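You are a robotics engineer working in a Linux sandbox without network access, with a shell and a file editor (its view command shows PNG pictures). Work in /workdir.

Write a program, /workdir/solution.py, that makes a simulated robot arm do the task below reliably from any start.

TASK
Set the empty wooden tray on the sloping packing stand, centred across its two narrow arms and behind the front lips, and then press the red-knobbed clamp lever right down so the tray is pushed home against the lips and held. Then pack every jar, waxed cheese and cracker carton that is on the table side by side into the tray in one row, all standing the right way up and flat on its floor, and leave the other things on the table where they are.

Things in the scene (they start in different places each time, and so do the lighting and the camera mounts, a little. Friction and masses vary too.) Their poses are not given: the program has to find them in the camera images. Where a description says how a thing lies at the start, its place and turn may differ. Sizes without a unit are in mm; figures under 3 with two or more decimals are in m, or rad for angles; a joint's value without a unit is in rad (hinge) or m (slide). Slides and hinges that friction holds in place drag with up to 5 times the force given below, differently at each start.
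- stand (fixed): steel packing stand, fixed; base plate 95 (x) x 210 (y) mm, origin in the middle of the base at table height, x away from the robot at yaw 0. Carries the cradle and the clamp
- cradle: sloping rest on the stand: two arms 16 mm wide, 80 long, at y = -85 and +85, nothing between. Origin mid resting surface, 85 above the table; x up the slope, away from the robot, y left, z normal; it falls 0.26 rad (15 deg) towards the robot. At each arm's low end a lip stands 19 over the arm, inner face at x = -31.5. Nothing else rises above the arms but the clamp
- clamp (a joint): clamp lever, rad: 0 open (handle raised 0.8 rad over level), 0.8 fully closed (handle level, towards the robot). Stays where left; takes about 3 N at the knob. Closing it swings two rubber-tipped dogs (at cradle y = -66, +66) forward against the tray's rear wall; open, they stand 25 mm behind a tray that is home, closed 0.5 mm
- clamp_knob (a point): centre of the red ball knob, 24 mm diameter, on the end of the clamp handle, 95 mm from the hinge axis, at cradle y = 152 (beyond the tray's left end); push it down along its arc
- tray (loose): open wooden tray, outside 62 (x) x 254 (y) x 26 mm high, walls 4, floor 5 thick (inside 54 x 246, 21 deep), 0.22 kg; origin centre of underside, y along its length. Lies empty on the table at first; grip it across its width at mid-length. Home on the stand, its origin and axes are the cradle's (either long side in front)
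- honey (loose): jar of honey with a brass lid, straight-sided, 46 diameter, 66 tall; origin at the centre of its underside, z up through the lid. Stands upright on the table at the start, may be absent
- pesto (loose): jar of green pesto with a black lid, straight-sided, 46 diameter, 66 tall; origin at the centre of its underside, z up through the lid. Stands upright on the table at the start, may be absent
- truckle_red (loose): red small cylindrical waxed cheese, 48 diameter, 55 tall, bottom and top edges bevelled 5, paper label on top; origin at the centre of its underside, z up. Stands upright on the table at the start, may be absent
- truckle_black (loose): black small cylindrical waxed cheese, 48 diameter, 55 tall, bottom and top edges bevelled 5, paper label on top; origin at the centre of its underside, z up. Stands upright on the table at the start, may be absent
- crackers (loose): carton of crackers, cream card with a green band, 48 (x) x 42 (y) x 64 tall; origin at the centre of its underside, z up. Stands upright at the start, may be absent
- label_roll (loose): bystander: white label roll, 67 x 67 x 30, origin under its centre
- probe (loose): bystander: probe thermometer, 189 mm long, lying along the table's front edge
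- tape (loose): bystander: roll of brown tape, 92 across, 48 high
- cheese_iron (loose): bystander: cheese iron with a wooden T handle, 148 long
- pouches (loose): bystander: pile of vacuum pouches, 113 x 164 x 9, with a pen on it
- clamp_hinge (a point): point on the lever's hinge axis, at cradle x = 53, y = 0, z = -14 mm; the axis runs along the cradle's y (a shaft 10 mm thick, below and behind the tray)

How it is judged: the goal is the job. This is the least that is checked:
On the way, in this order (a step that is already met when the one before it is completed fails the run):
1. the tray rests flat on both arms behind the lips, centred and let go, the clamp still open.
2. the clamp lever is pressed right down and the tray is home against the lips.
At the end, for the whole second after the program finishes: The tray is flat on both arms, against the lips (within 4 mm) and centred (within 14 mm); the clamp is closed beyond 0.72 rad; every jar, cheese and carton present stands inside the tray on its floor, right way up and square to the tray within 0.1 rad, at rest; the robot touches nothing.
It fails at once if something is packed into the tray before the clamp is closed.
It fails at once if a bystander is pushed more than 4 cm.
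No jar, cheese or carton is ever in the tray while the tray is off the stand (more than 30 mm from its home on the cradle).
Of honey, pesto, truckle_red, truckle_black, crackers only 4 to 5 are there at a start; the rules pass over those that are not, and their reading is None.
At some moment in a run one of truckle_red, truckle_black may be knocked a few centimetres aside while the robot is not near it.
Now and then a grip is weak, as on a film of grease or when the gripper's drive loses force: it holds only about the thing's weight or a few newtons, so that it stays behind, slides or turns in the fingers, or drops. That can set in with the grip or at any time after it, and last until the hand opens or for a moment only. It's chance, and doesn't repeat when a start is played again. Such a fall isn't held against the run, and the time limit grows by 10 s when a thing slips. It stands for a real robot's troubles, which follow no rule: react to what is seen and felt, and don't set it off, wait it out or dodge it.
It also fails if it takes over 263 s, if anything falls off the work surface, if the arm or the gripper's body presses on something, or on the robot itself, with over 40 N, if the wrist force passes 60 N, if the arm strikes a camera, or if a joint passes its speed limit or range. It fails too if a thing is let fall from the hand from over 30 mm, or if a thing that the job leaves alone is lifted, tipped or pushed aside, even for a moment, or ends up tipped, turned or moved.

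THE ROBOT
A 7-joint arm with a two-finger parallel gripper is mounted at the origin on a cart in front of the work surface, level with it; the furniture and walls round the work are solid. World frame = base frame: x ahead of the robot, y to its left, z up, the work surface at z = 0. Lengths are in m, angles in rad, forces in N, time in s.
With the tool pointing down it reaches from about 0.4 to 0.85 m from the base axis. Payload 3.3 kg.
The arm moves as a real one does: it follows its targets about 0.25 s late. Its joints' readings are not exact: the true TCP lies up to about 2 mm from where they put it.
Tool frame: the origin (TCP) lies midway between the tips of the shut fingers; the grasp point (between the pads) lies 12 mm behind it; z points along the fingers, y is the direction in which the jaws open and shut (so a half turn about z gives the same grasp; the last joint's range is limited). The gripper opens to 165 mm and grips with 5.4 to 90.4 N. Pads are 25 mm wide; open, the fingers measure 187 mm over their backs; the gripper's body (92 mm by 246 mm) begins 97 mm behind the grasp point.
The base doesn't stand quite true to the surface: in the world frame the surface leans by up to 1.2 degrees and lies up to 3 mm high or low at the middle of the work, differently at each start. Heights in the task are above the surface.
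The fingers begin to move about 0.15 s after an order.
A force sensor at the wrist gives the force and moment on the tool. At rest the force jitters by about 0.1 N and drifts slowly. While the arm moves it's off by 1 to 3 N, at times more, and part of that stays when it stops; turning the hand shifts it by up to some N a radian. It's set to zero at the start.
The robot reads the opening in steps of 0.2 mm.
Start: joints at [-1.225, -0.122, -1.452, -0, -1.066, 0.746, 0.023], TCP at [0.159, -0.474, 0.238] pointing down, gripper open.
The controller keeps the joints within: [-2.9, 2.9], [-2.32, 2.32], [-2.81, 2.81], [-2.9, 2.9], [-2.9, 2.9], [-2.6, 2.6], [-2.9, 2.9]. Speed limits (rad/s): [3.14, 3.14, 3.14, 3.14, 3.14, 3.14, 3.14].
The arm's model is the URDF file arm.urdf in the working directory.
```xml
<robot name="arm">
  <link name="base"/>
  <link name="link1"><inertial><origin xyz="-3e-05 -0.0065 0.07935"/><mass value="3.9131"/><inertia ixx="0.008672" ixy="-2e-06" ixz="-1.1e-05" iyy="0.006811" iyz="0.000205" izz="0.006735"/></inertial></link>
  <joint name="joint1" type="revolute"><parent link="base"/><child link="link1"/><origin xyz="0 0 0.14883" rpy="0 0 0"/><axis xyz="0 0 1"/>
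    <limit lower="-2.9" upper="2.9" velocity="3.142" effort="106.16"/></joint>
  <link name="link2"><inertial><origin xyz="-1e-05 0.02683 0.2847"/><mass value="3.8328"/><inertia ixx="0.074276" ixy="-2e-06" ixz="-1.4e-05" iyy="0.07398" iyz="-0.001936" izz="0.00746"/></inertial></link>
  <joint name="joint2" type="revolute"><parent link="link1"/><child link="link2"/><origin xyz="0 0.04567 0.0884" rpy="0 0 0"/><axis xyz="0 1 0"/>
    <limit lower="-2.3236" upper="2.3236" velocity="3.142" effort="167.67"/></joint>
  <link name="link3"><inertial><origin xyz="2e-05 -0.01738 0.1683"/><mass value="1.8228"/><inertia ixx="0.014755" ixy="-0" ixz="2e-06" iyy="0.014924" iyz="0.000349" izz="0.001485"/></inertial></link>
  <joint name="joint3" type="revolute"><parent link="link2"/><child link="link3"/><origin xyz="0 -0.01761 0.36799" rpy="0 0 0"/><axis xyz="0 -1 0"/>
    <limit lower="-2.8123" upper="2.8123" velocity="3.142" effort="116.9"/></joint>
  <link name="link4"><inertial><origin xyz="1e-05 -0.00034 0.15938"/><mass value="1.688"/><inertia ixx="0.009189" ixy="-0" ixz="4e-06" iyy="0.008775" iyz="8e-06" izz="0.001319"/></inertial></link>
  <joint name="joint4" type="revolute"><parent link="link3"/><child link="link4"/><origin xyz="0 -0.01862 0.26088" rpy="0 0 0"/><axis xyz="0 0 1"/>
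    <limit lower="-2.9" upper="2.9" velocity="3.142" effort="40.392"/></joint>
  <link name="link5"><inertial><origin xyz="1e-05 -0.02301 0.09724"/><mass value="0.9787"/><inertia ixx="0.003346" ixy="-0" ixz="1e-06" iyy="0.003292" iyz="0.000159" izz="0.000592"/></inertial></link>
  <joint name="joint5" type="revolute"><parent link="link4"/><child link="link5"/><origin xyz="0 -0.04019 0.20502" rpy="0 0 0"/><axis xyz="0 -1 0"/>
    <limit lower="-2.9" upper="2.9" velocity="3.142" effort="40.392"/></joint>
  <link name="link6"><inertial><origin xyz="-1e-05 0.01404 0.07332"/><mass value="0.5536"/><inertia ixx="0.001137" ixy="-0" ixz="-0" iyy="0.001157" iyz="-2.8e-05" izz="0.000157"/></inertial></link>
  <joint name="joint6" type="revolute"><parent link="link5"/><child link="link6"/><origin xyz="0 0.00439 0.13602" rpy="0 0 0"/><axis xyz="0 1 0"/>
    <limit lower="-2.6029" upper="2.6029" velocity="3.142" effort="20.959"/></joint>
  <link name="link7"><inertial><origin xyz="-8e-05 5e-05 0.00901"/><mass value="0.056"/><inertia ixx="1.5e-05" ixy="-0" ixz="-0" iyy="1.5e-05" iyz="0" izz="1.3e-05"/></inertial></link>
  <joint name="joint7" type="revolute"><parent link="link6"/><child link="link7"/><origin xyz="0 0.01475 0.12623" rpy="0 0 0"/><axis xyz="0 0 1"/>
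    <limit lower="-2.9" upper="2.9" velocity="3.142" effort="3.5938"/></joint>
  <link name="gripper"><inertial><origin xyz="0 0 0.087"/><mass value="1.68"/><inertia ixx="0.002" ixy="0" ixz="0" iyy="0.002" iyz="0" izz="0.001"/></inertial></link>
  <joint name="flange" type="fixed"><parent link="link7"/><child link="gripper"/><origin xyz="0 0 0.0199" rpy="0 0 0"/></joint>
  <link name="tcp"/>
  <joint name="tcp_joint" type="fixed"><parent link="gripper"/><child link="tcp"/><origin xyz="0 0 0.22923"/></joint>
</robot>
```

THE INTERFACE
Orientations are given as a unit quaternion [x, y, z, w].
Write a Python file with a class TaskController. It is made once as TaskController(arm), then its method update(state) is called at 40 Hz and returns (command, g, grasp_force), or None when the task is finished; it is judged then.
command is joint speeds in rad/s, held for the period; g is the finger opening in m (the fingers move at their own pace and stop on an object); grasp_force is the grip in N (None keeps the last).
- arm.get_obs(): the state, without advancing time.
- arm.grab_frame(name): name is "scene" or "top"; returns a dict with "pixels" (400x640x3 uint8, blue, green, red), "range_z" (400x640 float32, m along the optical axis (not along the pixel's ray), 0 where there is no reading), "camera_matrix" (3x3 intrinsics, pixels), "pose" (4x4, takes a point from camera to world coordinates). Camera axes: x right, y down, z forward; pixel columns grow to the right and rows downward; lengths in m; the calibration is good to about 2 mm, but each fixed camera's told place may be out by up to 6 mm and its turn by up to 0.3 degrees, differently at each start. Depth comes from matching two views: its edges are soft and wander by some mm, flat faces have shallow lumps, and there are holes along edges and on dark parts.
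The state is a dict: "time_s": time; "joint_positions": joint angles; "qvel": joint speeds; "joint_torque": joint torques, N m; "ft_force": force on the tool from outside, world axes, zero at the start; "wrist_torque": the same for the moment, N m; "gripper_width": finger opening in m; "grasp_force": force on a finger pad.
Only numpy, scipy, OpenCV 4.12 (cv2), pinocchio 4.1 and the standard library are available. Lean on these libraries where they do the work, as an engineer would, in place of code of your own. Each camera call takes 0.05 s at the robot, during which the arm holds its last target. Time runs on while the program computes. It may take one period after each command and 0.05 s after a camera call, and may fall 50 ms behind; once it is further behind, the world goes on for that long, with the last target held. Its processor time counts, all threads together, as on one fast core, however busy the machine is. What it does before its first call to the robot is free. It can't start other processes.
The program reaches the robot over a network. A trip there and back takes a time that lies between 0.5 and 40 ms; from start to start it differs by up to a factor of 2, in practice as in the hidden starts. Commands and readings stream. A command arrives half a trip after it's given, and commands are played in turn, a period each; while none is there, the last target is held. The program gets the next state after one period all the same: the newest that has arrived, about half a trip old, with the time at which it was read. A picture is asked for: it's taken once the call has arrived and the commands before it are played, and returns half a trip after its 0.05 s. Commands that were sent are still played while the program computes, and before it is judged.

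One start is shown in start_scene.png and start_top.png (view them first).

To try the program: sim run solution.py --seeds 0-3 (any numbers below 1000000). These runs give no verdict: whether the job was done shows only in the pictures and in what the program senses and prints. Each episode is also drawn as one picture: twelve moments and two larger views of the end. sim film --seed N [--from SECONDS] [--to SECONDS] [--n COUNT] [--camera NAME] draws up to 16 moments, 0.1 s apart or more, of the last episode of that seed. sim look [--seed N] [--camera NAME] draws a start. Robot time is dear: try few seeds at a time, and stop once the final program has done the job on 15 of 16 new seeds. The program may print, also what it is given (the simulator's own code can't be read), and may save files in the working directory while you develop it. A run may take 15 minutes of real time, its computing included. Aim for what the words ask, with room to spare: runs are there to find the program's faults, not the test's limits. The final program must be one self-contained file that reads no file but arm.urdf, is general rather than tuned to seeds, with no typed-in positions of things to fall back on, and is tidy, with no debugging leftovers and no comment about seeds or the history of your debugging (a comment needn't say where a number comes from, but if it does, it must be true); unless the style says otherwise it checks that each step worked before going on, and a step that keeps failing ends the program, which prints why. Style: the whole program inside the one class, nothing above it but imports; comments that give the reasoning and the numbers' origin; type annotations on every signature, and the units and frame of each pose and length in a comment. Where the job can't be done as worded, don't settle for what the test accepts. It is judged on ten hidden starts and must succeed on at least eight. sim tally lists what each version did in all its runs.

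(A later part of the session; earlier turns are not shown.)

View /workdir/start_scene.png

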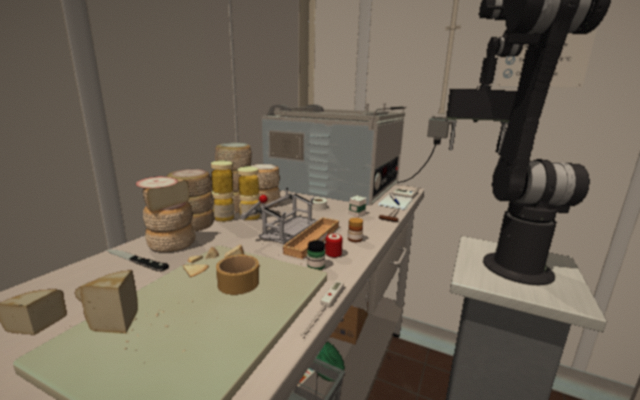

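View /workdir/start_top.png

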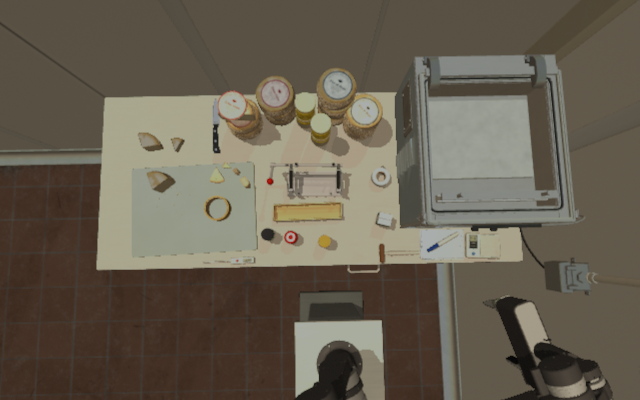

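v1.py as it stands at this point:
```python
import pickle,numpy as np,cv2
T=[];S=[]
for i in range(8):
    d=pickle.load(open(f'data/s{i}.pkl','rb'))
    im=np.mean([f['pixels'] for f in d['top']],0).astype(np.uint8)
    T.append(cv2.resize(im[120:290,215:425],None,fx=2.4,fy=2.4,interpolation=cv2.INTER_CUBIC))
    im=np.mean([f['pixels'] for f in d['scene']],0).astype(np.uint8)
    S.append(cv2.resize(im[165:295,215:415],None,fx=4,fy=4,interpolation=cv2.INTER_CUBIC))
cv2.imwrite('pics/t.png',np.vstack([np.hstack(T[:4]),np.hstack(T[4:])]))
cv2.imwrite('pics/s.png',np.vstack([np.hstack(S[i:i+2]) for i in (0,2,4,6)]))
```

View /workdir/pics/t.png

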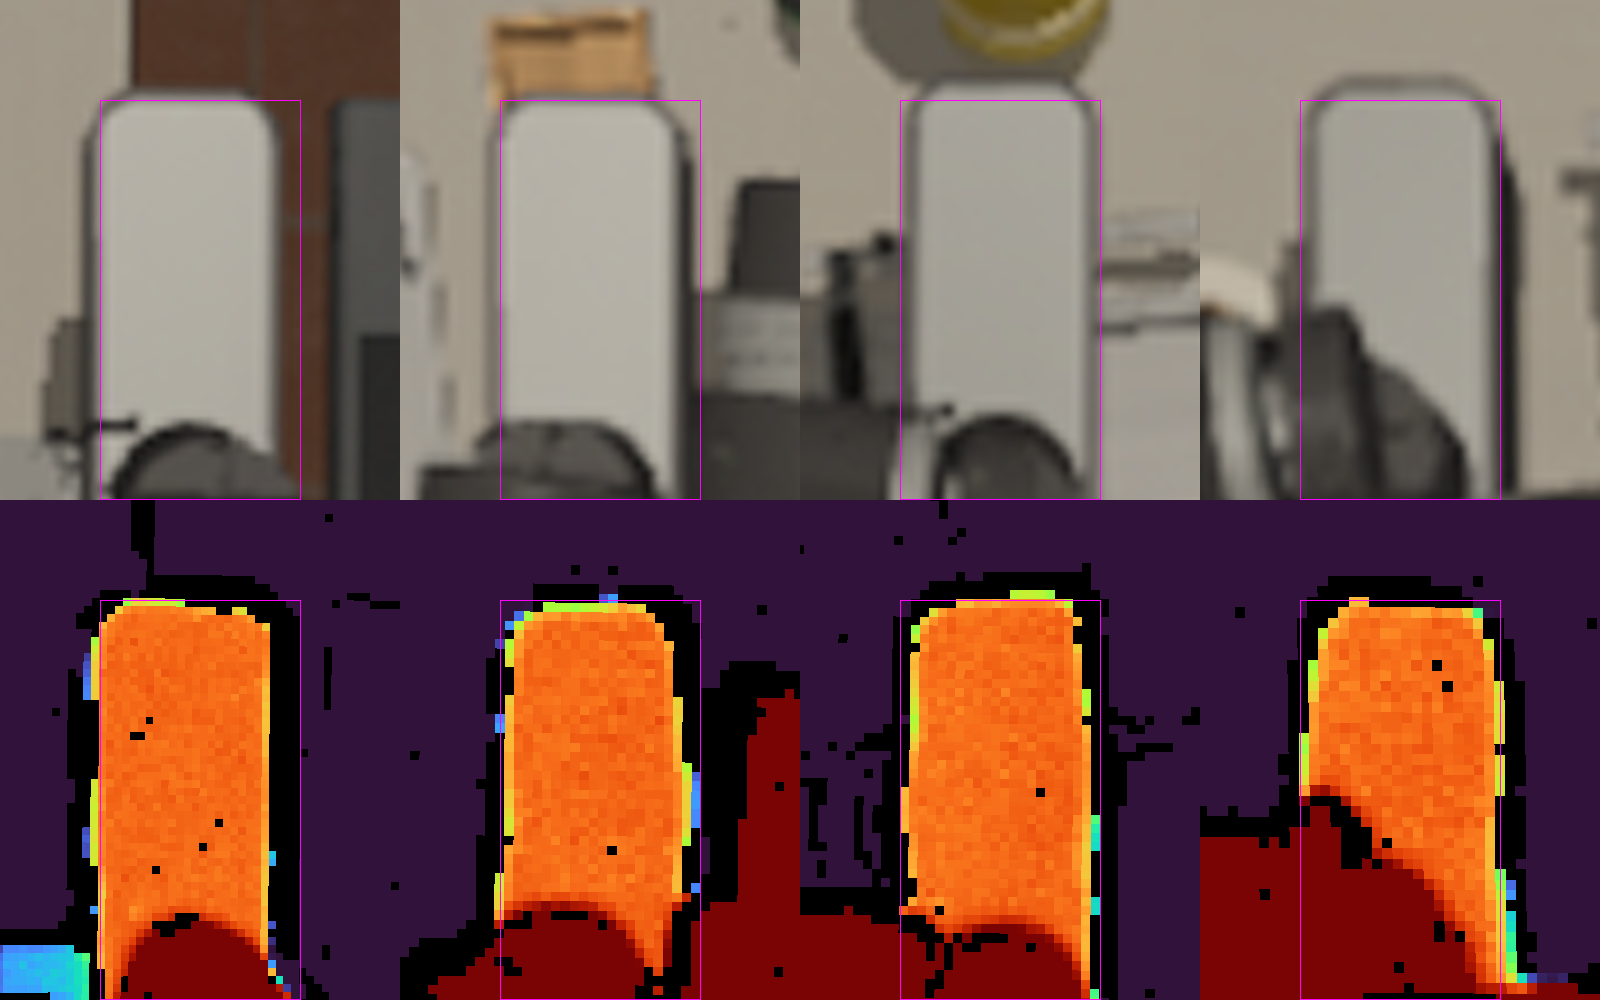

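```bash
cd /workdir; cat > solution.py <<'E'
from __future__ import annotations

from collections import Counter
from typing import Any, Generator, NamedTuple

import cv2
import numpy as np
import pinocchio as pin
from scipy.optimize import least_squares


class TaskController:
    """Sets the tray on the stand, closes the clamp and packs the goods in a row.

    Units are m, rad, N and s throughout; a pose is a 4x4 matrix. Frames:
      world   the robot's base; used only for kinematics and the force sensor.
      table   z = 0 on the work surface, x and y nearly the world's. Every pose
              and point is in this frame unless its comment names another.
      cradle, tray, thing, tool   as in the task description.

    The job is one generator, `_job`, which yields a joint target per period.
    """

    class Failure(Exception):
        """A step cannot be done or keeps failing; ends the program."""

    class Slipped(Exception):
        """The thing being carried has left the fingers."""

    class View(NamedTuple):
        colour: np.ndarray  # BGR image in which the bare table reads (1, 1, 1)
        xyz: np.ndarray  # each pixel's point, m, table frame; NaN in holes
        eye: np.ndarray  # camera pose, table frame
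        matrix: np.ndarray  # intrinsics, pixels

    class Good(NamedTuple):
        name: str
        pose: np.ndarray  # centre of the underside, table frame

    DT = 0.025  # s, the control period

    # Sizes from the task description, m. Goods: (across the tray, along it,
    # height). The carton goes in with its 42 mm side along the row, which
    # leaves 246 - 230 = 16 mm to spare when all five are there.
    GOODS = {
        "crackers": (0.048, 0.042, 0.064),
        "honey": (0.046, 0.046, 0.066),
        "pesto": (0.046, 0.046, 0.066),
        "truckle_black": (0.048, 0.048, 0.055),
        "truckle_red": (0.048, 0.048, 0.055),
    }
    TRAY = (0.062, 0.254, 0.026)  # outside, tray frame
    TRAY_FLOOR = 0.005  # z of the floor's top, tray frame
    TRAY_END = 0.123  # y of an end wall's inner face, tray frame
    SLOPE = 0.26  # rad
    CRADLE_HEIGHT = 0.085  # above the table
    ARM_Y = 0.085  # cradle frame
    HINGE = np.array([0.053, 0.152, -0.014])  # cradle frame, at the handle's y
    HANDLE = 0.095
    KNOB_RADIUS = 0.012
    CLAMP_CLOSED = 0.8  # rad

    # The hand, m, tool frame. Its pale top plate lies at the URDF's flange; the
    # plate's width and the body's box (low and high corner; a bracket sticks
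    # out towards -x) were measured in the camera images.
    PLATE_Z = -0.2292
    PLATE_HALF_WIDTH = 0.0255
    BODY = ((-0.063, -0.123, -0.230), (0.031, 0.123, -0.107))
    FINGER_THICKNESS = 0.011  # (187 - 165) / 2 mm
    # Tool pose in a thing's frame: pointing down, jaws along x, bracket at +y.
    GRIP = np.array([[0.0, -1, 0, 0], [-1, 0, 0, 0], [0, 0, -1, 0], [0, 0, 0, 1]])
    # Fingertip height over the underside. Goods: 9 mm over the tray's rim once
    # packed. Tray: just over the stand's base plate, which lies close beside it.
    GOOD_GRIP_Z = 0.030
    TRAY_GRIP_Z = 0.010
    GRIP_FORCE = 35.0  # N; some 15 times the tray's weight
    TRAVEL_Z = 0.21  # TCP height; the knob and packed jars reach 0.165

    # Contact thresholds, N. The sensor is off by up to 3 N in motion.
    TOUCH = 4.0
    BUMP = 6.0
    TRIES = 4  # per step

    def __init__(self, arm: Any) -> None:
        self.arm = arm
        self.model = pin.buildModelFromUrdf("arm.urdf")
        self.data = self.model.createData()
        self.tcp_id = self.model.getFrameId("tcp")
        cv2.setNumThreads(1)
        self.state: dict[str, Any] = {}
        self.q: np.ndarray | None = None  # joint target, rad
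        self.opening = 0.08  # finger target, m
        self.held_width = 0.0  # m across the carried thing; 0 with an empty hand
        # The table frame in the world: as the top camera tells it, and where
        # the arm finds it. They differ by the camera's mounting error.
        self.table_told = np.eye(4)
        self.table = np.eye(4)
        self.cradle = np.eye(4)
        self.tray = np.eye(4)
        self.packed: dict[str, float] = {}  # name -> y in the tray frame, m
        self.steps = self._job()

    def update(self, state: dict[str, Any]) -> tuple[np.ndarray, float, float] | None:
        self.state = state
        if self.q is None:
            self.q = np.array(state["joint_positions"])
        try:
            target = next(self.steps)
        except StopIteration:
            return None
        except self.Failure as failure:
            self._say(f"giving up: {failure}")
            return None
        # 2.5 rad/s is 80 % of the joints' speed limit.
        speeds = (target - self.q) / self.DT
        speeds /= max(1.0, np.abs(speeds).max() / 2.5)
        self.q = self.q + speeds * self.DT
        return speeds, self.opening, self.GRIP_FORCE

    def _say(self, text: str) -> None:
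        print(f"[{self.state['time_s']:5.1f} s] {text}")

    # ------------------------------------------------------------------ the job

    def _job(self) -> Generator[np.ndarray, None, None]:
        self._find_table()
        view = self._see("top", 3)
        self.cradle = self._find_cradle(view)
        tray = self._find_tray(view)
        knob_error = self._knob_pixel_error(self._see("scene"), 0.0)
        # Draw in before swinging round, so that the hand stays over the cart
        # and away from the tall things on the table.
        start = self._target()[:3, 3]
        bearing = np.arctan2(start[1], start[0]) / 2
        yield from self._move(
            self._pose(yaw=bearing) @ self._look_pose(), self._look_pose())
        yield from self._calibrate(tray)
        yield from self._mount_tray()
        yield from self._close_clamp(knob_error)
        yield from self._pack_goods()
        self._say(f"done: packed {', '.join(self.packed)}")

    def _look_pose(self) -> np.ndarray:
        """Tool pose drawn back over the cart, from which the arm hides no work."""
        return self._pose(0.31, 0.0, self.TRAVEL_Z, yaw=-np.pi / 2) @ self.GRIP

    def _look(self) -> Generator[np.ndarray, None, View]:
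        """Backs the hand out along its fingers, draws back and takes a picture."""
        here = self._target()
        rise = max(0.0, self.TRAVEL_Z - here[2, 3])
        yield from self._move(here @ self._pose(z=-rise), self._look_pose())
        yield from self._wait(0.2)
        return self._see("top", 3)

    def _calibrate(self, tray: np.ndarray) -> Generator[np.ndarray, None, None]:
        """Shows the hand to the top camera to find the camera's mounting error.

        6 mm and 0.3 degrees at 1.4 m add up to 13 mm, while a good has 3 mm of
        play in the tray. The plate's centre line gives the error across it, so
        two turns of the hand give x and y. Both are off the pixel grid, so that
        the edges' staircases average out.
        """
        axes, errors = [], []
        for yaw in (-1.72, 0.15):
            goal = self._pose(*tray[:2, 3], 0.11, yaw=yaw) @ self.GRIP
            yield from self._move(goal)
            yield from self._settle()
            tool = self._measured()
            axes += [tool[:3, 0], tool[:3, 2]]
            errors += self._find_plate(self._see("top", 2), tool)
        error = np.linalg.lstsq(np.array(axes), np.array(errors), rcond=None)[0]
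        self.table = self.table_told @ self._pose(*-error)
        self._dbg('calib', error*1e3, np.array(errors)*1e3)
        self.tray = tray

    def _mount_tray(self) -> Generator[np.ndarray, None, None]:
        for _ in range(self.TRIES):
            try:
                yield from self._carry_tray()
            except self.Slipped:
                self._say("the tray slipped from the fingers")
            yield from self._release()
            view = yield from self._look()
            self.tray = self._find_tray(view)
            # The open dogs gather the tray from up to 25 mm behind its home.
            if self._tray_is_seated(self.tray, 0.018):
                return
            self._say("the tray is not seated on the stand")
        raise self.Failure("could not seat the tray on the stand")

    def _carry_tray(self) -> Generator[np.ndarray, None, None]:
        hold = self._pose(z=self.TRAY_GRIP_Z) @ self.GRIP  # tool in the tray frame
        grasp = self.tray @ hold
        if not (yield from self._grasp(grasp, self.TRAY[0], 0.025)):
            return
        # Rise, line up in front of the stand (the knob is only 13 mm beyond the
        # tray's end), then come down midway between the lips and the open dogs.
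        lifted = grasp.copy()
        lifted[2, 3] = max(0.13, grasp[2, 3] + 0.05)
        yield from self._move(
            lifted,
            self.cradle @ self._pose(-0.07, 0.0, 0.07) @ hold,
            self.cradle @ self._pose(0.010, 0.0, 0.055) @ hold,
            self.cradle @ self._pose(0.010, 0.0, 0.028) @ hold)
        yield from self._settle()
        goal = self.cradle @ self._pose(0.010, 0.0, -0.006) @ hold
        yield from self._feel(goal, 0.03, self.TOUCH)
        height = self._between(self.cradle, self._measured())[2, 3] - self.TRAY_GRIP_Z
        self._dbg('tray down', height*1e3)
        if abs(height) > 0.005:
            return
        # Feel for the lips with the tray just clear of the arms. It is centred
        # between the jaws, so this tells where the arm will find it when home.
        yield from self._move(self.cradle @ self._pose(0.006, 0.0, height + 0.003) @ hold)
        yield from self._wait(0.4)
        goal = self.cradle @ self._pose(-0.007, 0.0, height + 0.003) @ hold
        touched = yield from self._feel(goal, 0.01, self.TOUCH)
        home = self._between(self.cradle, self._measured())[0, 3]
        self._dbg('lips', touched, home*1e3)
        self.felt_home = home if touched else None
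        yield from self._move(self.cradle @ self._pose(home + 0.003, 0.0, height + 0.002) @ hold,
                              self.cradle @ self._pose(home + 0.003, 0.0, height) @ hold)
        yield from self._wait(0.3)

    def _tray_is_seated(self, tray: np.ndarray, behind: float) -> bool:
        """Flat on the arms, centred, and at most `behind` m up the slope."""
        seen = self._between(self.cradle, tray)
        x, y, z = seen[:3, 3]
        self._dbg('tray in cradle', seen[:3,3]*1e3, np.degrees(seen[1,0]))
        return bool(-0.005 < x < behind and abs(y) < 0.009 and abs(z) < 0.001
                    and seen[2, 2] > 0.9999 and abs(seen[1, 0]) < 0.08)

    def _close_clamp(self, knob_error: np.ndarray) -> Generator[np.ndarray, None, None]:
        """`knob_error`: the scene camera's error in pixels, from the open knob."""
        angle = 0.0
        for _ in range(self.TRIES):
            yield from self._press_knob(angle)
            self.view = yield from self._look()
            self.tray = self._find_tray(self.view)
            angle = self._find_clamp_angle(self._see("scene"), knob_error)
            self._dbg('clamp', angle)
            if angle > 0.76 and self._tray_is_seated(self.tray, 0.004):
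                if self.felt_home is not None:
                    seen = self._between(self.cradle, self.tray)
                    miss = self.felt_home - abs(seen[1, 0]) * self.ARM_Y + 0.0005 - seen[0, 3]
                    self._dbg('miss', miss*1e3)
                    self.table = self.table @ self._pose(*miss * self.cradle[:3, 0])
                return
            self._say(f"the tray is not clamped home (lever at {angle:.2f} rad)")
        raise self.Failure("could not clamp the tray home")

    def _press_knob(self, angle: float) -> Generator[np.ndarray, None, None]:
        """Rides the shut fingertips on top of the knob, from lever `angle` down."""
        def on_knob(lever: float, above: float = 0.0) -> np.ndarray:
            top = self._knob(self.cradle, lever) + [0, 0, self.KNOB_RADIUS + above]
            return self._pose(*top, yaw=self._yaw(self.cradle) - np.pi / 2) @ self.GRIP

        self.opening = 0.0
        yield from self._move(self._overhead(on_knob(angle)), on_knob(angle, 0.008))
        yield from self._settle()
        rest = self._force()
        yield from self._move(on_knob(angle))
        # The hinge drags with up to 15 N along the arc, which takes 22 N from
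        # above, so 26 N near the end is the stop. The arm gives about 1 mm per
        # 6 N, hence the 0.06 rad (6 mm) of overtravel.
        while angle < self.CLAMP_CLOSED + 0.06:
            near_stop = angle > self.CLAMP_CLOSED - 0.08
            if (self._force() - rest)[2] > (22.0 if near_stop else 32.0):
                break
            angle += (0.1 if near_stop else 0.3) * self.DT
            yield self._solve(on_knob(angle))
        else:
            yield from self._wait(0.1)
        self._dbg('pressed', angle, self._force()-rest, (self._measured()[:3,3]-on_knob(.8)[:3,3])*1e3)

    def _pack_goods(self) -> Generator[np.ndarray, None, None]:
        """Looks afresh before every pick, as things get knocked and dropped."""
        view = self.view
        wanted: set[str] = set()
        tries: Counter[str] = Counter()
        while True:
            goods = self._find_goods(view)
            wanted |= {good.name for good in goods}
            for good in goods:
                self.packed.pop(good.name, None)
            self._check_row(view)
            if not goods:
                break
            good = min(goods, key=lambda g: list(self.GOODS).index(g.name))
            tries[good.name] += 1
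            if tries[good.name] > self.TRIES:
                raise self.Failure(f"could not pack the {good.name}")
            try:
                yield from self._pack(view, good, [g.name for g in goods])
            except self.Slipped:
                self._say(f"the {good.name} slipped from the fingers")
            yield from self._release()
            view = yield from self._look()
        if wanted - set(self.packed):
            raise self.Failure(f"lost {wanted - set(self.packed)}")

    def _check_row(self, view: View) -> None:
        for name, y in list(self.packed.items()):
            pose = self.tray @ self._pose(0, y, self.TRAY_FLOOR)
            pose = self._fit_good(view, name, pose, 0.004, 0.1)
            local = self._into(pose, view.xyz)
            top = local[np.hypot(local[..., 0], local[..., 1]) < 0.014]
            self._dbg('row', name, y*1e3, self._between(self.tray, pose)[:2,3]*1e3, (np.median(top[:,2])-self.GOODS[name][2])*1e3)

    def _pack(self, view: View, good: Good, waiting: list[str]) -> Generator[np.ndarray, None, None]:
        across, along, height = self.GOODS[good.name]
        pose, hold, room = self._choose_grasp(view, good)
        self._dbg('pick', good.name, pose[:2,3]*1e3, self._yaw(pose), hold[1,2], room)
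        if room < 0.002:
            raise self.Failure("no room")
        if not (yield from self._grasp(pose @ hold, across, height - self.GOOD_GRIP_Z + 0.008)):
            return
        edge = max((y + self.GOODS[n][1] / 2 for n, y in self.packed.items()), default=-self.TRAY_END)
        spare = self.TRAY_END - edge - sum(self.GOODS[n][1] for n in waiting)
        gap = min(spare / 2, 0.004) if len(waiting) == 1 or spare > 0.03 else 0.0015
        entry = edge + along / 2 + min(0.008, (self.TRAY_END - edge - along) / 2)
        slot = edge + along / 2 + gap

        def over(y: float, z: float) -> np.ndarray:
            return self.tray @ self._pose(0.0, y, self.TRAY_FLOOR + z) @ hold

        yield from self._move(self._overhead(pose @ hold), over(entry, 0.11), over(entry, 0.07))
        yield from self._settle()
        if not (yield from self._feel(over(entry, 0.004), 0.045, self.BUMP)):
            yield from self._move(over(slot, 0.004))
            yield from self._wait(0.15)
            yield from self._feel(over(slot, -0.004), 0.012, self.TOUCH)
        reached = self._between(self.tray, self._measured() @ np.linalg.inv(hold))[:3, 3]
        self._dbg('placed', reached*1e3, slot*1e3)
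        if reached[2] - self.TRAY_FLOOR < 0.012:
            self.packed[good.name] = reached[1]
            return
        self._say(f"the {good.name} did not go in; putting it back")
        yield from self._move(over(entry, 0.11), self._overhead(pose @ hold), pose @ self._pose(z=0.04) @ hold)
        yield from self._settle()
        yield from self._feel(pose @ self._pose(z=-0.004) @ hold, 0.03, self.TOUCH)

    def _choose_grasp(self, view: View, good: Good) -> tuple[np.ndarray, np.ndarray, float]:
        across = self.GOODS[good.name][0]
        points = self._obstacles(view, good.pose[:3, 3])
        yaws = [self._yaw(good.pose)] if good.name == "crackers" else np.arange(-1.5, 1.6, 0.15)
        best = None
        for yaw in yaws:
            pose = self._pose(*good.pose[:3, 3], yaw=self._jaw_yaw(yaw))
            for lean in (0.0, -0.15):
                hold = self._pose(z=self.GOOD_GRIP_Z + 0.012, roll=lean) @ self._pose(z=-0.012) @ self.GRIP
                room = self._room(points, pose @ hold, across + 0.018)
                score = min(room, 0.012) - 0.003 * abs(yaw) - 0.005 * abs(lean)
                if best is None or score > best[0]:
                    best = (score, pose, hold, room)
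        return best[1:]

    def _obstacles(self, view: View, centre: np.ndarray) -> np.ndarray:
        points = view.xyz[view.xyz[..., 2] > 0.012]
        distance = np.linalg.norm(points[:, :2] - centre[:2], axis=1)
        points = points[(distance > 0.038) & (distance < 0.25)]
        return points

    def _room(self, points: np.ndarray, tool: np.ndarray, opening: float) -> float:
        """Least distance, m, from the hand at `tool` to the columns under `points`."""
        def distance(frame: np.ndarray, low: tuple, high: tuple) -> float:
            centre = self._outof(frame, (np.array(low) + high) / 2)
            nearest = points.copy()
            nearest[:, 2] = np.minimum(points[:, 2], centre[2])
            local = self._into(frame, nearest)
            beyond = np.maximum(np.array(low) - local, local - high)
            return float(beyond.max(axis=1).min(initial=1.0))

        back = opening / 2 + self.FINGER_THICKNESS
        wrist = self._outof(tool, np.array([0, 0, -0.375]))
        wrist = self._pose(*wrist, yaw=np.arctan2(wrist[1], wrist[0]))
        return min(distance(tool, (-0.014, -back, -0.06), (0.014, back, 0.0)),
                   distance(tool, *self.BODY) - 0.005,
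                   distance(wrist, (-0.04, -0.105, -0.04), (0.04, 0.04, 0.04)) - 0.005)

    @staticmethod
    def _jaw_yaw(yaw: float) -> float:
        """The one of `yaw` + k pi that keeps the last joint well within range."""
        return (yaw + 2.5) % np.pi - 2.5

    # ----------------------------------------------------------------- the hand

    def _grasp(self, tool: np.ndarray, width: float, depth: float) -> Generator[np.ndarray, None, bool]:
        """Grips a thing `width` m wide at `tool`, feeling down the last `depth` m."""
        self.opening = width + 0.018
        ready = tool @ self._pose(z=-depth)
        above = ready.copy()
        above[2, 3] = max(self._target()[2, 3], ready[2, 3])
        yield from self._move(above, ready)
        yield from self._settle()
        if (yield from self._feel(tool, 0.045, self.BUMP)):
            self._say("the fingers met something on the way down")
            return False
        self.opening = 0.0
        yield from self._wait(0.8)
        found = self.state["gripper_width"]
        self._dbg('grip', found*1e3, self.state['grasp_force'], self._between(tool, self._measured())[:3,3]*1e3)
        if abs(found - width) > 0.003:
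            self._say(f"gripped {found * 1e3:.0f} mm in place of {width * 1e3:.0f} mm")
            return False
        self.held_width = found
        return True

    def _release(self) -> Generator[np.ndarray, None, None]:
        self.held_width = 0.0
        if self.opening == 0.0:
            self.opening = self.state["gripper_width"] + 0.018
            yield from self._wait(0.5)

    # ------------------------------------------------------------------- motion

    def _forward(self, q: np.ndarray) -> np.ndarray:
        """Tool pose, table frame, at joint angles `q`."""
        pin.framesForwardKinematics(self.model, self.data, q)
        return self._between(self.table, self.data.oMf[self.tcp_id].homogeneous)

    def _target(self) -> np.ndarray:
        return self._forward(self.q)

    def _measured(self) -> np.ndarray:
        return self._forward(np.asarray(self.state["joint_positions"]))

    def _force(self) -> np.ndarray:
        """Force on the tool, N, table axes."""
        return np.asarray(self.state["ft_force"]) @ self.table[:3, :3]

    def _overhead(self, tool: np.ndarray) -> np.ndarray:
        """`tool` moved straight up to the travelling height."""
        return self._pose(z=self.TRAVEL_Z - tool[2, 3]) @ tool

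    def _solve(self, tool: np.ndarray) -> np.ndarray:
        """Joint angles for a `tool` pose close to the present target.

        The seventh equation spends the spare joint on sharing the wrist's bend
        between joints 5 and 6 as at the start (0.746 / 1.066 = 0.7).
        """
        if self.state["gripper_width"] < self.held_width - 0.012:
            raise self.Slipped
        goal = self.table @ tool  # world frame
        share = np.array([0, 0, 0, 0, 0.7, 1, 0])
        q = self.q.copy()
        for _ in range(3):
            pin.framesForwardKinematics(self.model, self.data, q)
            now = self.data.oMf[self.tcp_id]
            error = np.r_[goal[:3, 3] - now.translation,
                          pin.log3(goal[:3, :3] @ now.rotation.T), -0.02 * share @ q]
            jacobian = pin.computeFrameJacobian(
                self.model, self.data, q, self.tcp_id, pin.LOCAL_WORLD_ALIGNED)
            q += np.linalg.lstsq(np.vstack([jacobian, share]), error, rcond=1e-3)[0]
        if np.any(np.abs(q) > self.model.upperPositionLimit - 0.03):
            raise self.Failure("a pose lies beyond the joints' range")
        return q

    def _wait(self, seconds: float) -> Generator[np.ndarray, None, None]:
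        for _ in range(round(seconds / self.DT)):
            yield self.q

    def _settle(self) -> Generator[np.ndarray, None, None]:
        """Waits twice the arm's lag, then counts on from where it really stands."""
        yield from self._wait(0.55)
        self.q = np.array(self.state["joint_positions"])

    def _move(self, *poses: np.ndarray) -> Generator[np.ndarray, None, None]:
        """Runs the tool through `poses` on straight minimum-jerk legs.

        Each leg starts while the last is still slowing, which rounds the corner.
        """
        pace = 0.7 if self.held_width else 1.0
        start = last = self._target()
        legs, end, previous = [], 0.0, 0.0
        for pose in poses:
            shift = pose[:3, 3] - last[:3, 3]
            turn = pin.log3(pose[:3, :3] @ last[:3, :3].T)
            length, angle = np.linalg.norm(shift), np.linalg.norm(turn)
            # Peaks at full pace: 1.5 m/s^2 and 1.9 rad/s.
            duration = max(0.2, 2.0 * np.sqrt(length), angle, np.sqrt(angle)) / pace
            begin = end - 0.4 * min(duration, previous)
            legs.append((begin, duration, shift, turn))
            last, end, previous = pose, begin + duration, duration
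        for time in np.arange(self.DT, end + self.DT, self.DT):
            pose = start.copy()
            for begin, duration, shift, turn in legs:
                u = np.clip((time - begin) / duration, 0.0, 1.0)
                done = u ** 3 * (10 - 15 * u + 6 * u * u)
                pose[:3, 3] += done * shift
                pose[:3, :3] = pin.exp3(done * turn) @ pose[:3, :3]
            yield self._solve(pose)

    def _feel(self, goal: np.ndarray, speed: float, limit: float) -> Generator[np.ndarray, None, bool]:
        """Goes straight to `goal` at `speed` m/s; True if `limit` N stopped it."""
        rest = self._force()
        way = goal[:3, 3] - self._target()[:3, 3]
        left = np.linalg.norm(way)
        way /= left
        lag = 0.35  # s to keep feeling after the target has arrived
        while lag > 0:
            change = self._force() - rest
            if -change @ way > limit or np.linalg.norm(change) > 3 * limit:
                # The target runs ahead of the arm: call it back at once.
                yield self._solve(self._measured())
                return True
            left = max(0.0, left - min(speed, 0.012 + 3.0 * left) * self.DT)
            lag -= self.DT * (left == 0.0)
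            yield self._solve(self._pose(*-left * way) @ goal)
        return False

    # --------------------------------------------------------------- perception

    def _see(self, camera: str, count: int = 1) -> View:
        """The mean of `count` frames, which thins the depth's noise and holes."""
        frames = [self.arm.grab_frame(camera) for _ in range(count)]
        ranges = np.array([frame["range_z"] for frame in frames])
        hits = (ranges > 0).sum(axis=0)
        depth = np.where(hits > 0, ranges.sum(axis=0) / np.maximum(hits, 1), np.nan)
        matrix = np.asarray(frames[0]["camera_matrix"])
        eye = self._between(self.table_told, frames[0]["pose"])
        rows, columns = np.indices(depth.shape)
        rays = np.dstack([columns, rows, np.ones_like(rows)]) @ np.linalg.inv(matrix).T
        xyz = self._outof(eye, rays * depth[..., None])
        # Dividing by the table's colour takes out the light's strength and tint.
        colour = frames[-1]["pixels"].astype(np.float32)
        bare = self._in_reach(xyz) & (np.abs(xyz[..., 2]) < 0.012)
        return self.View(colour / np.median(colour[bare], axis=0), xyz, eye, matrix)

    @staticmethod
    def _in_reach(xyz: np.ndarray) -> np.ndarray:
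        """Which points lie ahead of the robot, in or just short of its reach."""
        return (xyz[..., 0] > 0.33) & (np.hypot(xyz[..., 0], xyz[..., 1]) < 0.85)

    def _find_table(self) -> None:
        xyz = self._see("top").xyz  # still in the world frame
        ahead = np.abs(xyz[..., 1]) < 0.45 * xyz[..., 0]
        points = xyz[self._in_reach(xyz) & ahead & (np.abs(xyz[..., 2]) < 0.025)]
        self.table = self.table_told = self._fit_plane(points[::3])

    def _fit_plane(self, points: np.ndarray) -> np.ndarray:
        """Pose, over the origin, of the plane through most of `points`."""
        design = np.c_[points[:, :2], np.ones(len(points))]
        a, b, c = least_squares(
            lambda p: design @ p - points[:, 2], [0, 0, np.median(points[:, 2])],
            loss="cauchy", f_scale=0.002).x  # 2 mm is the depth's noise
        return self._pose(z=c, pitch=-np.arctan(a), roll=np.arctan(b / np.hypot(1, a)))

    def _knob(self, cradle: np.ndarray, angle: float) -> np.ndarray:
        """The knob's centre with the lever at `angle`."""
        raised = self.CLAMP_CLOSED - angle + self.SLOPE  # over the cradle's plane
        handle = self.HANDLE * np.array([-np.cos(raised), 0, np.sin(raised)])
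        return self._outof(cradle, self.HINGE + handle)

    def _red_spots(self, view: View) -> list[tuple[np.ndarray, np.ndarray]]:
        """Centre (pixels) and depth points of each knob-sized red patch."""
        blue, green, red = cv2.split(view.colour)
        redness = np.maximum(red - np.maximum(green, blue), 0)
        spots = []
        for patch in self._patches((red > 2 * green) & (redness > 0.25), 12, 160):
            rim = cv2.dilate(patch.astype(np.uint8), None)
            weight = np.maximum(redness - 0.3 * redness[patch].max(), 0) * rim
            m = cv2.moments(np.minimum(weight, 0.6 * weight.max()))
            points = view.xyz[patch]
            spots.append((np.array([m["m10"], m["m01"]]) / m["m00"],
                          points[np.isfinite(points[:, 2])]))
        return spots

    @staticmethod
    def _patches(mask: np.ndarray, least: int, most: int) -> list[np.ndarray]:
        """Masks of the connected patches of `least` to `most` pixels."""
        count, labels, stats, _ = cv2.connectedComponentsWithStats(mask.astype(np.uint8))
        return [labels == i for i in range(1, count)
                if least <= stats[i, cv2.CC_STAT_AREA] <= most]

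    def _knob_pixel_error(self, view: View, angle: float) -> np.ndarray:
        """Pixels from where the knob should show at `angle` to where it does."""
        expected = self._project(view, self._knob(self.cradle, angle))
        errors = [pixel - expected for pixel, _ in self._red_spots(view)]
        if not errors:
            raise self.Failure("the scene camera does not show the clamp's knob")
        return min(errors, key=np.linalg.norm)

    def _find_clamp_angle(self, view: View, pixel_error: np.ndarray) -> float:
        """The lever's angle, from the scene camera, which sees its arc side on."""
        angles = np.arange(0.0, 0.9, 0.005)
        arc = pixel_error + self._project(
            view, np.array([self._knob(self.cradle, angle) for angle in angles]))
        for pixel, _ in self._red_spots(view):
            misses = np.linalg.norm(arc - pixel, axis=1)
            if misses.min() < 4:
                return float(angles[misses.argmin()])
        raise self.Failure("the scene camera does not show the clamp's knob")

    def _find_cradle(self, view: View) -> np.ndarray:
        """The open knob gives the place; the arms and shaft about it the yaw."""
        level = self._pose(z=self.CRADLE_HEIGHT, pitch=-self.SLOPE)
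        offset = self._knob(level, 0.0)
        z = view.xyz[..., 2]
        points = view.xyz[self._in_reach(view.xyz) & (z > 0.07) & (z < 0.11)]
        best, cradle = 0.0, level
        for pixel, spot in self._red_spots(view):
            if not len(spot) or abs(spot[:, 2].max() - offset[2] - self.KNOB_RADIUS) > 0.025:
                continue
            knob = self._hit(view, pixel, self._pose(z=offset[2]))
            for yaw in np.arange(-0.8, 0.8, 0.004):
                pose = self._pose(*knob[:2], yaw=yaw) @ self._pose(*-offset[:2]) @ level
                x, y, _ = self._into(pose, points).T
                to_arm = np.hypot(np.maximum(np.abs(x) - 0.04, 0), np.abs(y) - self.ARM_Y)
                to_shaft = np.hypot(x - self.HINGE[0], np.maximum(np.abs(y) - self.HINGE[1], 0))
                score = np.exp(-(np.minimum(to_arm, to_shaft) / 0.008) ** 2).sum()
                if score > best:
                    best, cradle = score, pose
        if best < 80:
            raise self.Failure("cannot find the stand")
        edge, normals = self._outline(0.068, 0.014)
        edge = np.vstack([edge + [0.003, side * self.ARM_Y, 0] for side in (-1, 1)])
        fine = self._fit_edges(view, -np.minimum(view.colour.mean(axis=2), 0.6), cradle, edge, np.vstack([normals] * 2), 0.004, 0.03)[0]
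        b = self._between(cradle, fine)
        self._dbg('cradle', cradle[:3,3]*1e3, np.degrees(self._yaw(cradle)), best, 'strips', b[:2,3]*1e3, np.degrees(b[1,0]))
        return cradle

    def _find_tray(self, view: View) -> np.ndarray:
        """The tray's pose, x away from the robot, from its patch of wood colour."""
        blue, _, red = cv2.split(view.colour)
        wood = (red - blue) / (red + blue + 0.05)
        mask = (wood > 0.16) & ~(view.xyz[..., 2] > 0.14)
        for patch in self._patches(mask, 700, 2200):
            inner = cv2.erode(patch.astype(np.uint8), np.ones((9, 9))) > 0
            floor = view.xyz[inner & self._in_reach(view.xyz)]
            if len(floor) < 200:
                continue
            plane = self._fit_plane(floor) @ self._pose(z=-self.TRAY_FLOOR)
            # A tray that lies on the table or the arms takes their plane, which
            # is known better than the lumpy depth tells it.
            fitted = self._outof(plane, self._into(plane, floor) * [1, 1, 0])
            for support in (np.eye(4), self.cradle):
                self._dbg('support', np.percentile(self._into(support, fitted)[:, 2],[0,50,100])*1e3) if np.abs(self._into(support, fitted)[:, 2]).max() < 0.02 else 0
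                if np.abs(self._into(support, fitted)[:, 2]).max() < 0.007:
                    plane = support
            middle = plane @ self._pose(z=0.02)
            flat = self._into(middle, self._hit(view, np.argwhere(patch)[:, ::-1], middle))
            (x, y), sides, degrees = cv2.minAreaRect(flat[:, :2].astype(np.float32))
            if abs(max(sides) - self.TRAY[1]) > 0.025 or abs(min(sides) - self.TRAY[0]) > 0.02:
                continue
            yaw = np.radians((degrees + 90 * (sides[0] > sides[1]) + 90) % 180 - 90)
            pose = plane @ self._pose(x, y, yaw=yaw)
            edge, normals = self._outline(*self.TRAY[:2])
            # A wall that faces the camera is outlined by its foot, not its rim.
            facing = ((self._into(pose, view.eye[:3, 3]) - edge) * normals).sum(axis=1) > 0
            edge[:, 2] = np.where(facing, 0.0, self.TRAY[2])
            return self._fit_edges(view, wood, pose, edge, normals, 0.004, 0.03)[0]
        raise self.Failure("cannot find the tray")

    def _find_plate(self, view: View, tool: np.ndarray) -> list[float]:
        """How far the hand's plate shows from where it is: m along tool x and z."""
        x, y, z = self._into(tool, view.xyz).reshape(-1, 3).T
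        near = (np.abs(x) < 0.045) & (np.abs(z - self.PLATE_Z) < 0.018)
        # The wrist hides one end of the plate; take the other.
        side = max((-1, 1), key=lambda s: np.sum(near & (np.abs(y - s * 0.08) < 0.025)))
        plate = near & (np.abs(y - side * 0.08) < 0.025)
        if plate.sum() < 100:
            raise self.Failure("the top camera does not show the hand")
        height = np.median(z[plate])
        pose = tool @ self._pose(x[plate].mean(), side * 0.08, height)
        edge, normals = self._outline(2 * self.PLATE_HALF_WIDTH, 0.05)
        sides = normals[:, 0] != 0
        pose = self._fit_edges(view, view.colour.mean(axis=2), pose,
                               edge[sides], normals[sides], 0.003, 0.0)[0]
        self._dbg('plate', x[plate].mean()*1e3, self._between(tool, pose)[0, 3]*1e3, plate.sum())
        return [self._between(tool, pose)[0, 3], height - self.PLATE_Z]

    def _find_goods(self, view: View) -> list[Good]:
        """The goods that stand on the table."""
        z = view.xyz[..., 2]
        mask = self._in_reach(view.xyz) & (z > 0.036) & (z < 0.078)
        mask = cv2.morphologyEx(mask.astype(np.uint8), cv2.MORPH_CLOSE, np.ones((2, 2)))
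        pixel = (view.eye[2, 3] - 0.06) / view.matrix[0, 0]  # m, at the goods' tops
        radius = cv2.distanceTransform(mask, cv2.DIST_L2, 5) * pixel
        radius = cv2.GaussianBlur(radius, (3, 3), 0)
        goods = []
        while radius.max() > 0.013:
            row, column = np.unravel_index(radius.argmax(), radius.shape)
            cv2.circle(radius, (int(column), int(row)), round(0.036 / pixel), 0, -1)
            window = np.s_[max(row - 16, 0):row + 17, max(column - 16, 0):column + 17]
            xyz, colour = view.xyz[window], view.colour[window]
            centre = self._hit(view, np.array([column, row]), self._pose(z=0.06))[:2]
            distance = np.linalg.norm(xyz[..., :2] - centre, axis=2)
            centre = xyz[(distance < 0.03) & (xyz[..., 2] > 0.036)][:, :2].mean(axis=0)
            distance = np.linalg.norm(xyz[..., :2] - centre, axis=2)
            around = xyz[(distance > 0.04) & (distance < 0.055)][:, 2]
            if np.mean(around < 0.012) < 0.3:
                continue
            top = np.median(xyz[distance < 0.012][:, 2])
            blue, green, red = np.median(colour[(distance > 0.017) & (distance < 0.021)], axis=0)
            inner = np.median(colour[(distance < 0.014)], axis=0)
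            if top < 0.060:
                name = "truckle_red" if red > 1.4 * green else "truckle_black"
            elif inner.max() < 0.6:
                name = "pesto"
            else:
                name = "honey" if inner[2] > 1.6 * inner[0] else "crackers"
            pose = self._fit_good(view, name, self._pose(*centre), 0.006, np.pi / 2)
            self._dbg('  good', name, pose[:2,3]*1e3, (pose[:2,3]-centre)*1e3, np.degrees(self._yaw(pose)), top*1e3, np.array([blue, green, red]), inner)
            goods.append(self.Good(name, pose))
        return goods

    def _fit_good(self, view: View, name: str, pose: np.ndarray, reach: float, turn: float) -> np.ndarray:
        """Refines an upright good's `pose` on the outline of its top."""
        across, along, height = self.GOODS[name]
        if name == "crackers":
            edge, normals = self._outline(across, along)
        else:
            angles = np.linspace(0, 2 * np.pi, 48, endpoint=False)
            normals = np.c_[np.cos(angles), np.sin(angles), np.zeros(48)]
            edge, turn = normals * (0.0155 if name.startswith("truckle") else across / 2), 0.0
        image = view.colour[..., 1].copy() if name.startswith("truckle") else view.colour
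        return self._fit_edges(view, image, pose, edge + [0, 0, height], normals, reach, turn)[0]

    @staticmethod
    def _outline(size_x: float, size_y: float) -> tuple[np.ndarray, np.ndarray]:
        """Points 3 mm apart round a centred rectangle, and their outward normals."""
        edge, normals = [], []
        for sign in (-1, 1):
            for y in np.linspace(-1, 1, round(size_y / 0.003)) * (size_y / 2 - 0.003):
                edge.append((sign * size_x / 2, y, 0.0))
                normals.append((sign, 0.0, 0.0))
            for x in np.linspace(-1, 1, round(size_x / 0.003)) * (size_x / 2 - 0.003):
                edge.append((x, sign * size_y / 2, 0.0))
                normals.append((0.0, sign, 0.0))
        return np.array(edge), np.array(normals)

    def _fit_edges(self, view: View, image: np.ndarray, pose: np.ndarray, edge: np.ndarray,
                   normals: np.ndarray, reach: float, turn: float) -> tuple[np.ndarray, float]:
        """Shifts `pose` up to `reach` m and `turn` rad in its plane onto an outline.

        `edge` and `normals` are in the pose's frame. A grey `image` has to be
        brighter inside; in a colour one any contrast counts. Unlike the depth's
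        edges, these do not wander, so the fit is good to a fraction of a pixel.
        """
        probes = np.stack([edge - 0.0025 * normals, edge + 0.0025 * normals])
        turn_step = 0.0015 / np.linalg.norm(edge[:, :2], axis=1).max()
        for step in (0.001, 0.00025):
            offsets = np.arange(-reach, reach + step / 2, step)
            shifts = np.array([(x, y, 0.0) for x in offsets for y in offsets])
            results = []
            for yaw in np.linspace(-turn, turn, 2 * int(np.ceil(turn / turn_step)) + 1):
                local = self._outof(self._pose(yaw=yaw), probes)[:, None] + shifts[:, None]
                pixels = self._project(view, self._outof(pose, local)).astype(np.float32)
                inside, outside = (cv2.remap(image, p, None, cv2.INTER_CUBIC) for p in pixels)
                contrast = inside - outside
                if image.ndim == 3:
                    contrast = np.sqrt(np.linalg.norm(contrast, axis=2))
                scores = contrast.mean(axis=1)
                results.append((scores.max(), yaw, scores.argmax()))
            score, yaw, index = max(results)
            pose = pose @ self._pose(*shifts[index], yaw=yaw)
            reach, turn, turn_step = step, min(turn, turn_step), turn_step / 6
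        return pose, float(score)

    # ----------------------------------------------------------------- geometry

    def _project(self, view: View, points: np.ndarray) -> np.ndarray:
        """Pixels (column, row) at which `points` show."""
        scaled = self._into(view.eye, points) @ view.matrix.T
        return scaled[..., :2] / scaled[..., 2:]

    def _hit(self, view: View, pixels: np.ndarray, plane: np.ndarray) -> np.ndarray:
        """Where the rays of `pixels` (column, row) meet the z = 0 of `plane`."""
        rays = np.insert(pixels, 2, 1, axis=-1) @ (view.eye[:3, :3] @ np.linalg.inv(view.matrix)).T
        lengths = (plane[:3, 3] - view.eye[:3, 3]) @ plane[:3, 2] / (rays @ plane[:3, 2])
        return view.eye[:3, 3] + rays * lengths[..., None]

    @staticmethod
    def _pose(x: float = 0.0, y: float = 0.0, z: float = 0.0, *,
              roll: float = 0.0, pitch: float = 0.0, yaw: float = 0.0) -> np.ndarray:
        rotation = pin.rpy.rpyToMatrix(float(roll), float(pitch), float(yaw))
        return pin.SE3(rotation, np.array([x, y, z], dtype=float)).homogeneous

    @staticmethod
    def _yaw(pose: np.ndarray) -> float:
        return float(np.arctan2(pose[1, 0], pose[0, 0]))

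    @staticmethod
    def _between(frame: np.ndarray, pose: np.ndarray) -> np.ndarray:
        """`pose` as seen from `frame`."""
        return np.linalg.solve(frame, pose)

    @staticmethod
    def _into(frame: np.ndarray, points: np.ndarray) -> np.ndarray:
        return (points - frame[:3, 3]) @ frame[:3, :3]

    @staticmethod
    def _outof(frame: np.ndarray, points: np.ndarray) -> np.ndarray:
        return points @ frame[:3, :3].T + frame[:3, 3]

    def _dbg(self, *a):
        np.set_printoptions(precision=2, suppress=True, linewidth=200)
        print('%.1f' % self.state.get('time_s', 0), *[('%.3f' % x if isinstance(x, (float, np.floating)) else x) for x in a])
E
cat > off.py <<'E'
import pickle,numpy as np,time,sys
from solution import TaskController as TC
class Arm:
    def __init__(s,d): s.d=d;s.i=0
    def grab_frame(s,n): s.i+=1; return s.d[n][s.i%4]
for i in range(8):
    print('---',i);c=TC(Arm(pickle.load(open(f'data/s{i}.pkl','rb'))));t=time.process_time()
    c._find_table();v=c._see('top',3);c.cradle=c._find_cradle(v);tr=c._find_tray(v);print('tray',tr[:3,3]*1e3,np.degrees(c._yaw(tr)),c._knob_pixel_error(c._see('scene'),0))
    for g in c._find_goods(v):
        p,h,r=c._choose_grasp(v,g);print(g.name,round(c._yaw(p),2),round(h[1,2],2),round(r*1e3,1),end=' | ')
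    print(time.process_time()-t)
E
OMP_NUM_THREADS=1 python3 off.py
```

```text
--- 0
0.0 cradle [668.04  71.46  85.  ] -5.730 180.975 strips [ 4.5  -1.26] -0.421
0.0 support [-3.27 -2.2  -1.2 ]
tray [566.92 106.1    0.  ] -4.2704048987931005 [3.44 1.62]
0.0   good pesto [474.02 246.23] [ 1.  -1.5] 0.000 64.661 [0.28 0.29 0.26] [0.29 0.27 0.27]
0.0   good truckle_red [465.07  72.05] [4.   1.75] 0.000 55.513 [0.43 0.47 1.01] [0.94 1.   1.16]
0.0   good crackers [ 508.91 -155.61] [1.69 0.17] -73.602 63.447 [1.15 1.2  1.18] [1.15 1.2  1.18]
0.0   good truckle_black [476.8  -36.93] [ 0.25 -0.25] 0.000 55.770 [0.33 0.33 0.34] [1.04 1.09 1.08]
0.0   good honey [473.23 146.66] [3.5 0.5] 0.000 63.070 [0.49 0.96 1.14] [0.49 1.05 1.22]
pesto -0.0 0.0 29.5 | truckle_red -0.0 0.0 23.7 | crackers -1.28 -0.15 -37.4 | truckle_black -0.0 0.0 12.0 | honey -0.0 0.0 23.6 | 1.2710042559999999
--- 1
0.0 cradle [688.05  57.96  85.  ] 7.105 180.146 strips [-0.75  0.99] -2.011
0.0 support [-2.62 -1.51 -0.37]
tray [578.6   46.38   0.  ] 4.5294108390808105 [-0.53  0.16]
0.0   good crackers [451.91 167.54] [4.55 0.21] -25.790 61.213 [1.1  1.1  1.09] [1.14 1.13 1.12]
0.0   good honey [507.7  250.53] [ 1.5 -0.5] 0.000 66.457 [0.36 0.71 0.87] [0.37 0.83 1.05]
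0.0   good truckle_black [459.21  77.8 ] [0.75 1.75] 0.000 55.266 [0.36 0.36 0.36] [0.96 0.96 0.96]
0.0   good truckle_red [441.3  -23.88] [1.5 1.5] 0.000 53.966 [0.32 0.35 1.06] [0.95 0.96 1.12]
0.0   good pesto [ 482.53 -133.53] [1.75 4.75] 0.000 64.187 [0.22 0.22 0.21] [0.22 0.21 0.21]
crackers -0.45 0.0 17.9 | honey -0.0 0.0 13.4 | truckle_black -0.0 0.0 36.9 | truckle_red -0.0 0.0 59.2 | pesto -0.0 -0.15 22.3 | 0.9238396440000001
--- 2
0.0 cradle [668.85 102.28  85.  ] -2.979 174.004 strips [ 0.51 -1.74] -1.427
0.0 support [-2.77 -1.88 -0.98]
tray [564.9  123.62   0.  ] -7.772338867187501 [1.13 7.58]
0.0   good crackers [465.88 -43.57] [2.15 3.2 ] -35.608 61.243 [1.09 1.09 1.07] [1.08 1.09 1.06]
0.0   good truckle_red [451.31 107.87] [2.5 2. ] 0.000 55.660 [0.3  0.32 0.94] [0.88 0.89 1.05]
0.0   good honey [450.4  203.04] [3.   2.25] 0.000 63.195 [0.46 0.85 0.92] [0.47 1.04 1.14]
0.0   good truckle_black [ 528.47 -133.68] [2.  0.5] 0.000 52.657 [0.28 0.28 0.27] [0.87 0.88 0.87]
0.0   good crackers [ 407.3  -699.01] [-4.1  -5.04] 29.983 78.728 [0.69 0.69 0.67] [0.69 0.68 0.67]
crackers -0.62 0.0 14.9 | truckle_red -0.0 0.0 31.4 | honey -0.0 0.0 43.1 | truckle_black -0.0 -0.15 17.8 | crackers 0.52 0.0 -50.2 | 0.9703461720000002
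--- 3
0.0 cradle [673.78  19.49  85.  ] 2.521 179.659 strips [-0.99 -1.75] -2.156
0.0 support [-3.45 -2.62 -1.76]
tray [563.6   15.96   0.  ] -1.5925591702495348 [-2.22  1.08]
0.0   good truckle_red [429.06 107.98] [3.25 0.75] 0.000 55.428 [0.42 0.45 1.07] [0.94 1.   1.15]
0.0   good honey [ 496.81 -157.11] [0. 5.] 0.000 63.513 [0.4  0.85 1.02] [0.43 0.93 1.12]
0.0   good truckle_black [433.3  -16.91] [1.   0.75] 0.000 53.746 [0.49 0.49 0.48] [1.   1.04 1.01]
0.0   good crackers [437.55 187.12] [ 1.83 -0.53] -81.562 62.814 [1.17 1.22 1.18] [1.17 1.22 1.18]
0.0   good pesto [501.68 235.33] [-0.25  0.75] 0.000 65.929 [0.4 0.4 0.4] [0.45 0.43 0.43]
truckle_red -0.0 0.0 38.7 | honey -0.0 -0.15 17.4 | truckle_black -0.0 0.0 54.3 | crackers -1.42 0.0 9.7 | pesto -0.3 0.0 16.0 | 0.9014091740000003
--- 4
0.0 cradle [668.2   23.34  85.  ] -3.438 180.538 strips [ 0.5  -1.24] -1.005
0.0 support [-3.43 -0.79  1.8 ]
tray [561.84  27.09   0.  ] -7.357397526248474 [-1.78 -2.96]
0.0   good crackers [ 504.66 -157.73] [ 1.81 -1.84] -38.898 63.570 [1.16 1.02 1.  ] [1.16 1.02 1.  ]
0.0   good pesto [482.96 250.55] [ 3.5 -1. ] 0.000 64.104 [0.28 0.28 0.27] [0.27 0.25 0.27]
0.0   good truckle_black [441.45 -20.71] [3. 1.] 0.000 54.311 [0.42 0.42 0.44] [0.94 0.84 0.82]
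0.0   good honey [443.65  63.72] [0.5 0. ] 0.000 63.355 [0.44 0.93 0.98] [0.43 0.97 1.  ]
0.0   good truckle_red [468.59 174.16] [1.75 1.  ] 0.000 54.199 [0.28 0.29 0.94] [0.97 0.86 1.  ]
crackers -0.68 -0.15 -12.9 | pesto -0.0 0.0 30.3 | truckle_black -0.0 0.0 37.5 | honey -0.0 0.0 41.9 | truckle_red -0.0 0.0 27.4 | 0.880857701
--- 5
0.0 cradle [667.66  43.81  85.  ] -1.146 183.710 strips [1.75 1.25] -1.297
0.0 support [-1.64 -1.36 -1.05]
tray [559.44  45.7    0.  ] -5.669418168722395 [-2.75  0.3 ]
0.0   good truckle_black [ 509.84 -147.98] [2.75 0.  ] 0.000 54.280 [0.29 0.28 0.3 ] [0.95 0.88 0.85]
0.0   good crackers [427.09 127.29] [0.39 2.68] 52.057 63.147 [1.09 1.03 1.  ] [1.09 1.03 1.  ]
0.0   good truckle_red [440.04 -93.95] [1.25 0.  ] 0.000 52.616 [0.37 0.39 0.96] [0.94 0.89 1.  ]
0.0   good pesto [436.72  43.68] [1. 2.] 0.000 64.248 [0.39 0.38 0.39] [0.38 0.36 0.39]
0.0   good honey [461.3  198.91] [ 0.25 -1.75] 0.000 66.577 [0.45 0.86 0.88] [0.46 1.03 1.  ]
truckle_black -0.0 -0.15 15.4 | crackers -2.23 0.0 14.8 | truckle_red -0.0 0.0 20.0 | pesto -0.0 0.0 38.9 | honey -0.0 0.0 29.7 | 1.0112270739999998
--- 6
0.0 cradle [678.6   -6.24  85.  ] 0.458 181.456 strips [-0.5  -0.99] -1.573
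Traceback (most recent call last):
  File "/workdir/off.py", line 8, in <module>
    c._find_table();v=c._see('top',3);c.cradle=c._find_cradle(v);tr=c._find_tray(v);print('tray',tr[:3,3]*1e3,np.degrees(c._yaw(tr)),c._knob_pixel_error(c._see('scene'),0))
                                                                    ~~~~~~~~~~~~^^^
  File "/workdir/solution.py", line 653, in _find_tray
    raise self.Failure("cannot find the tray")
solution.TaskController.Failure: cannot find the tray
```

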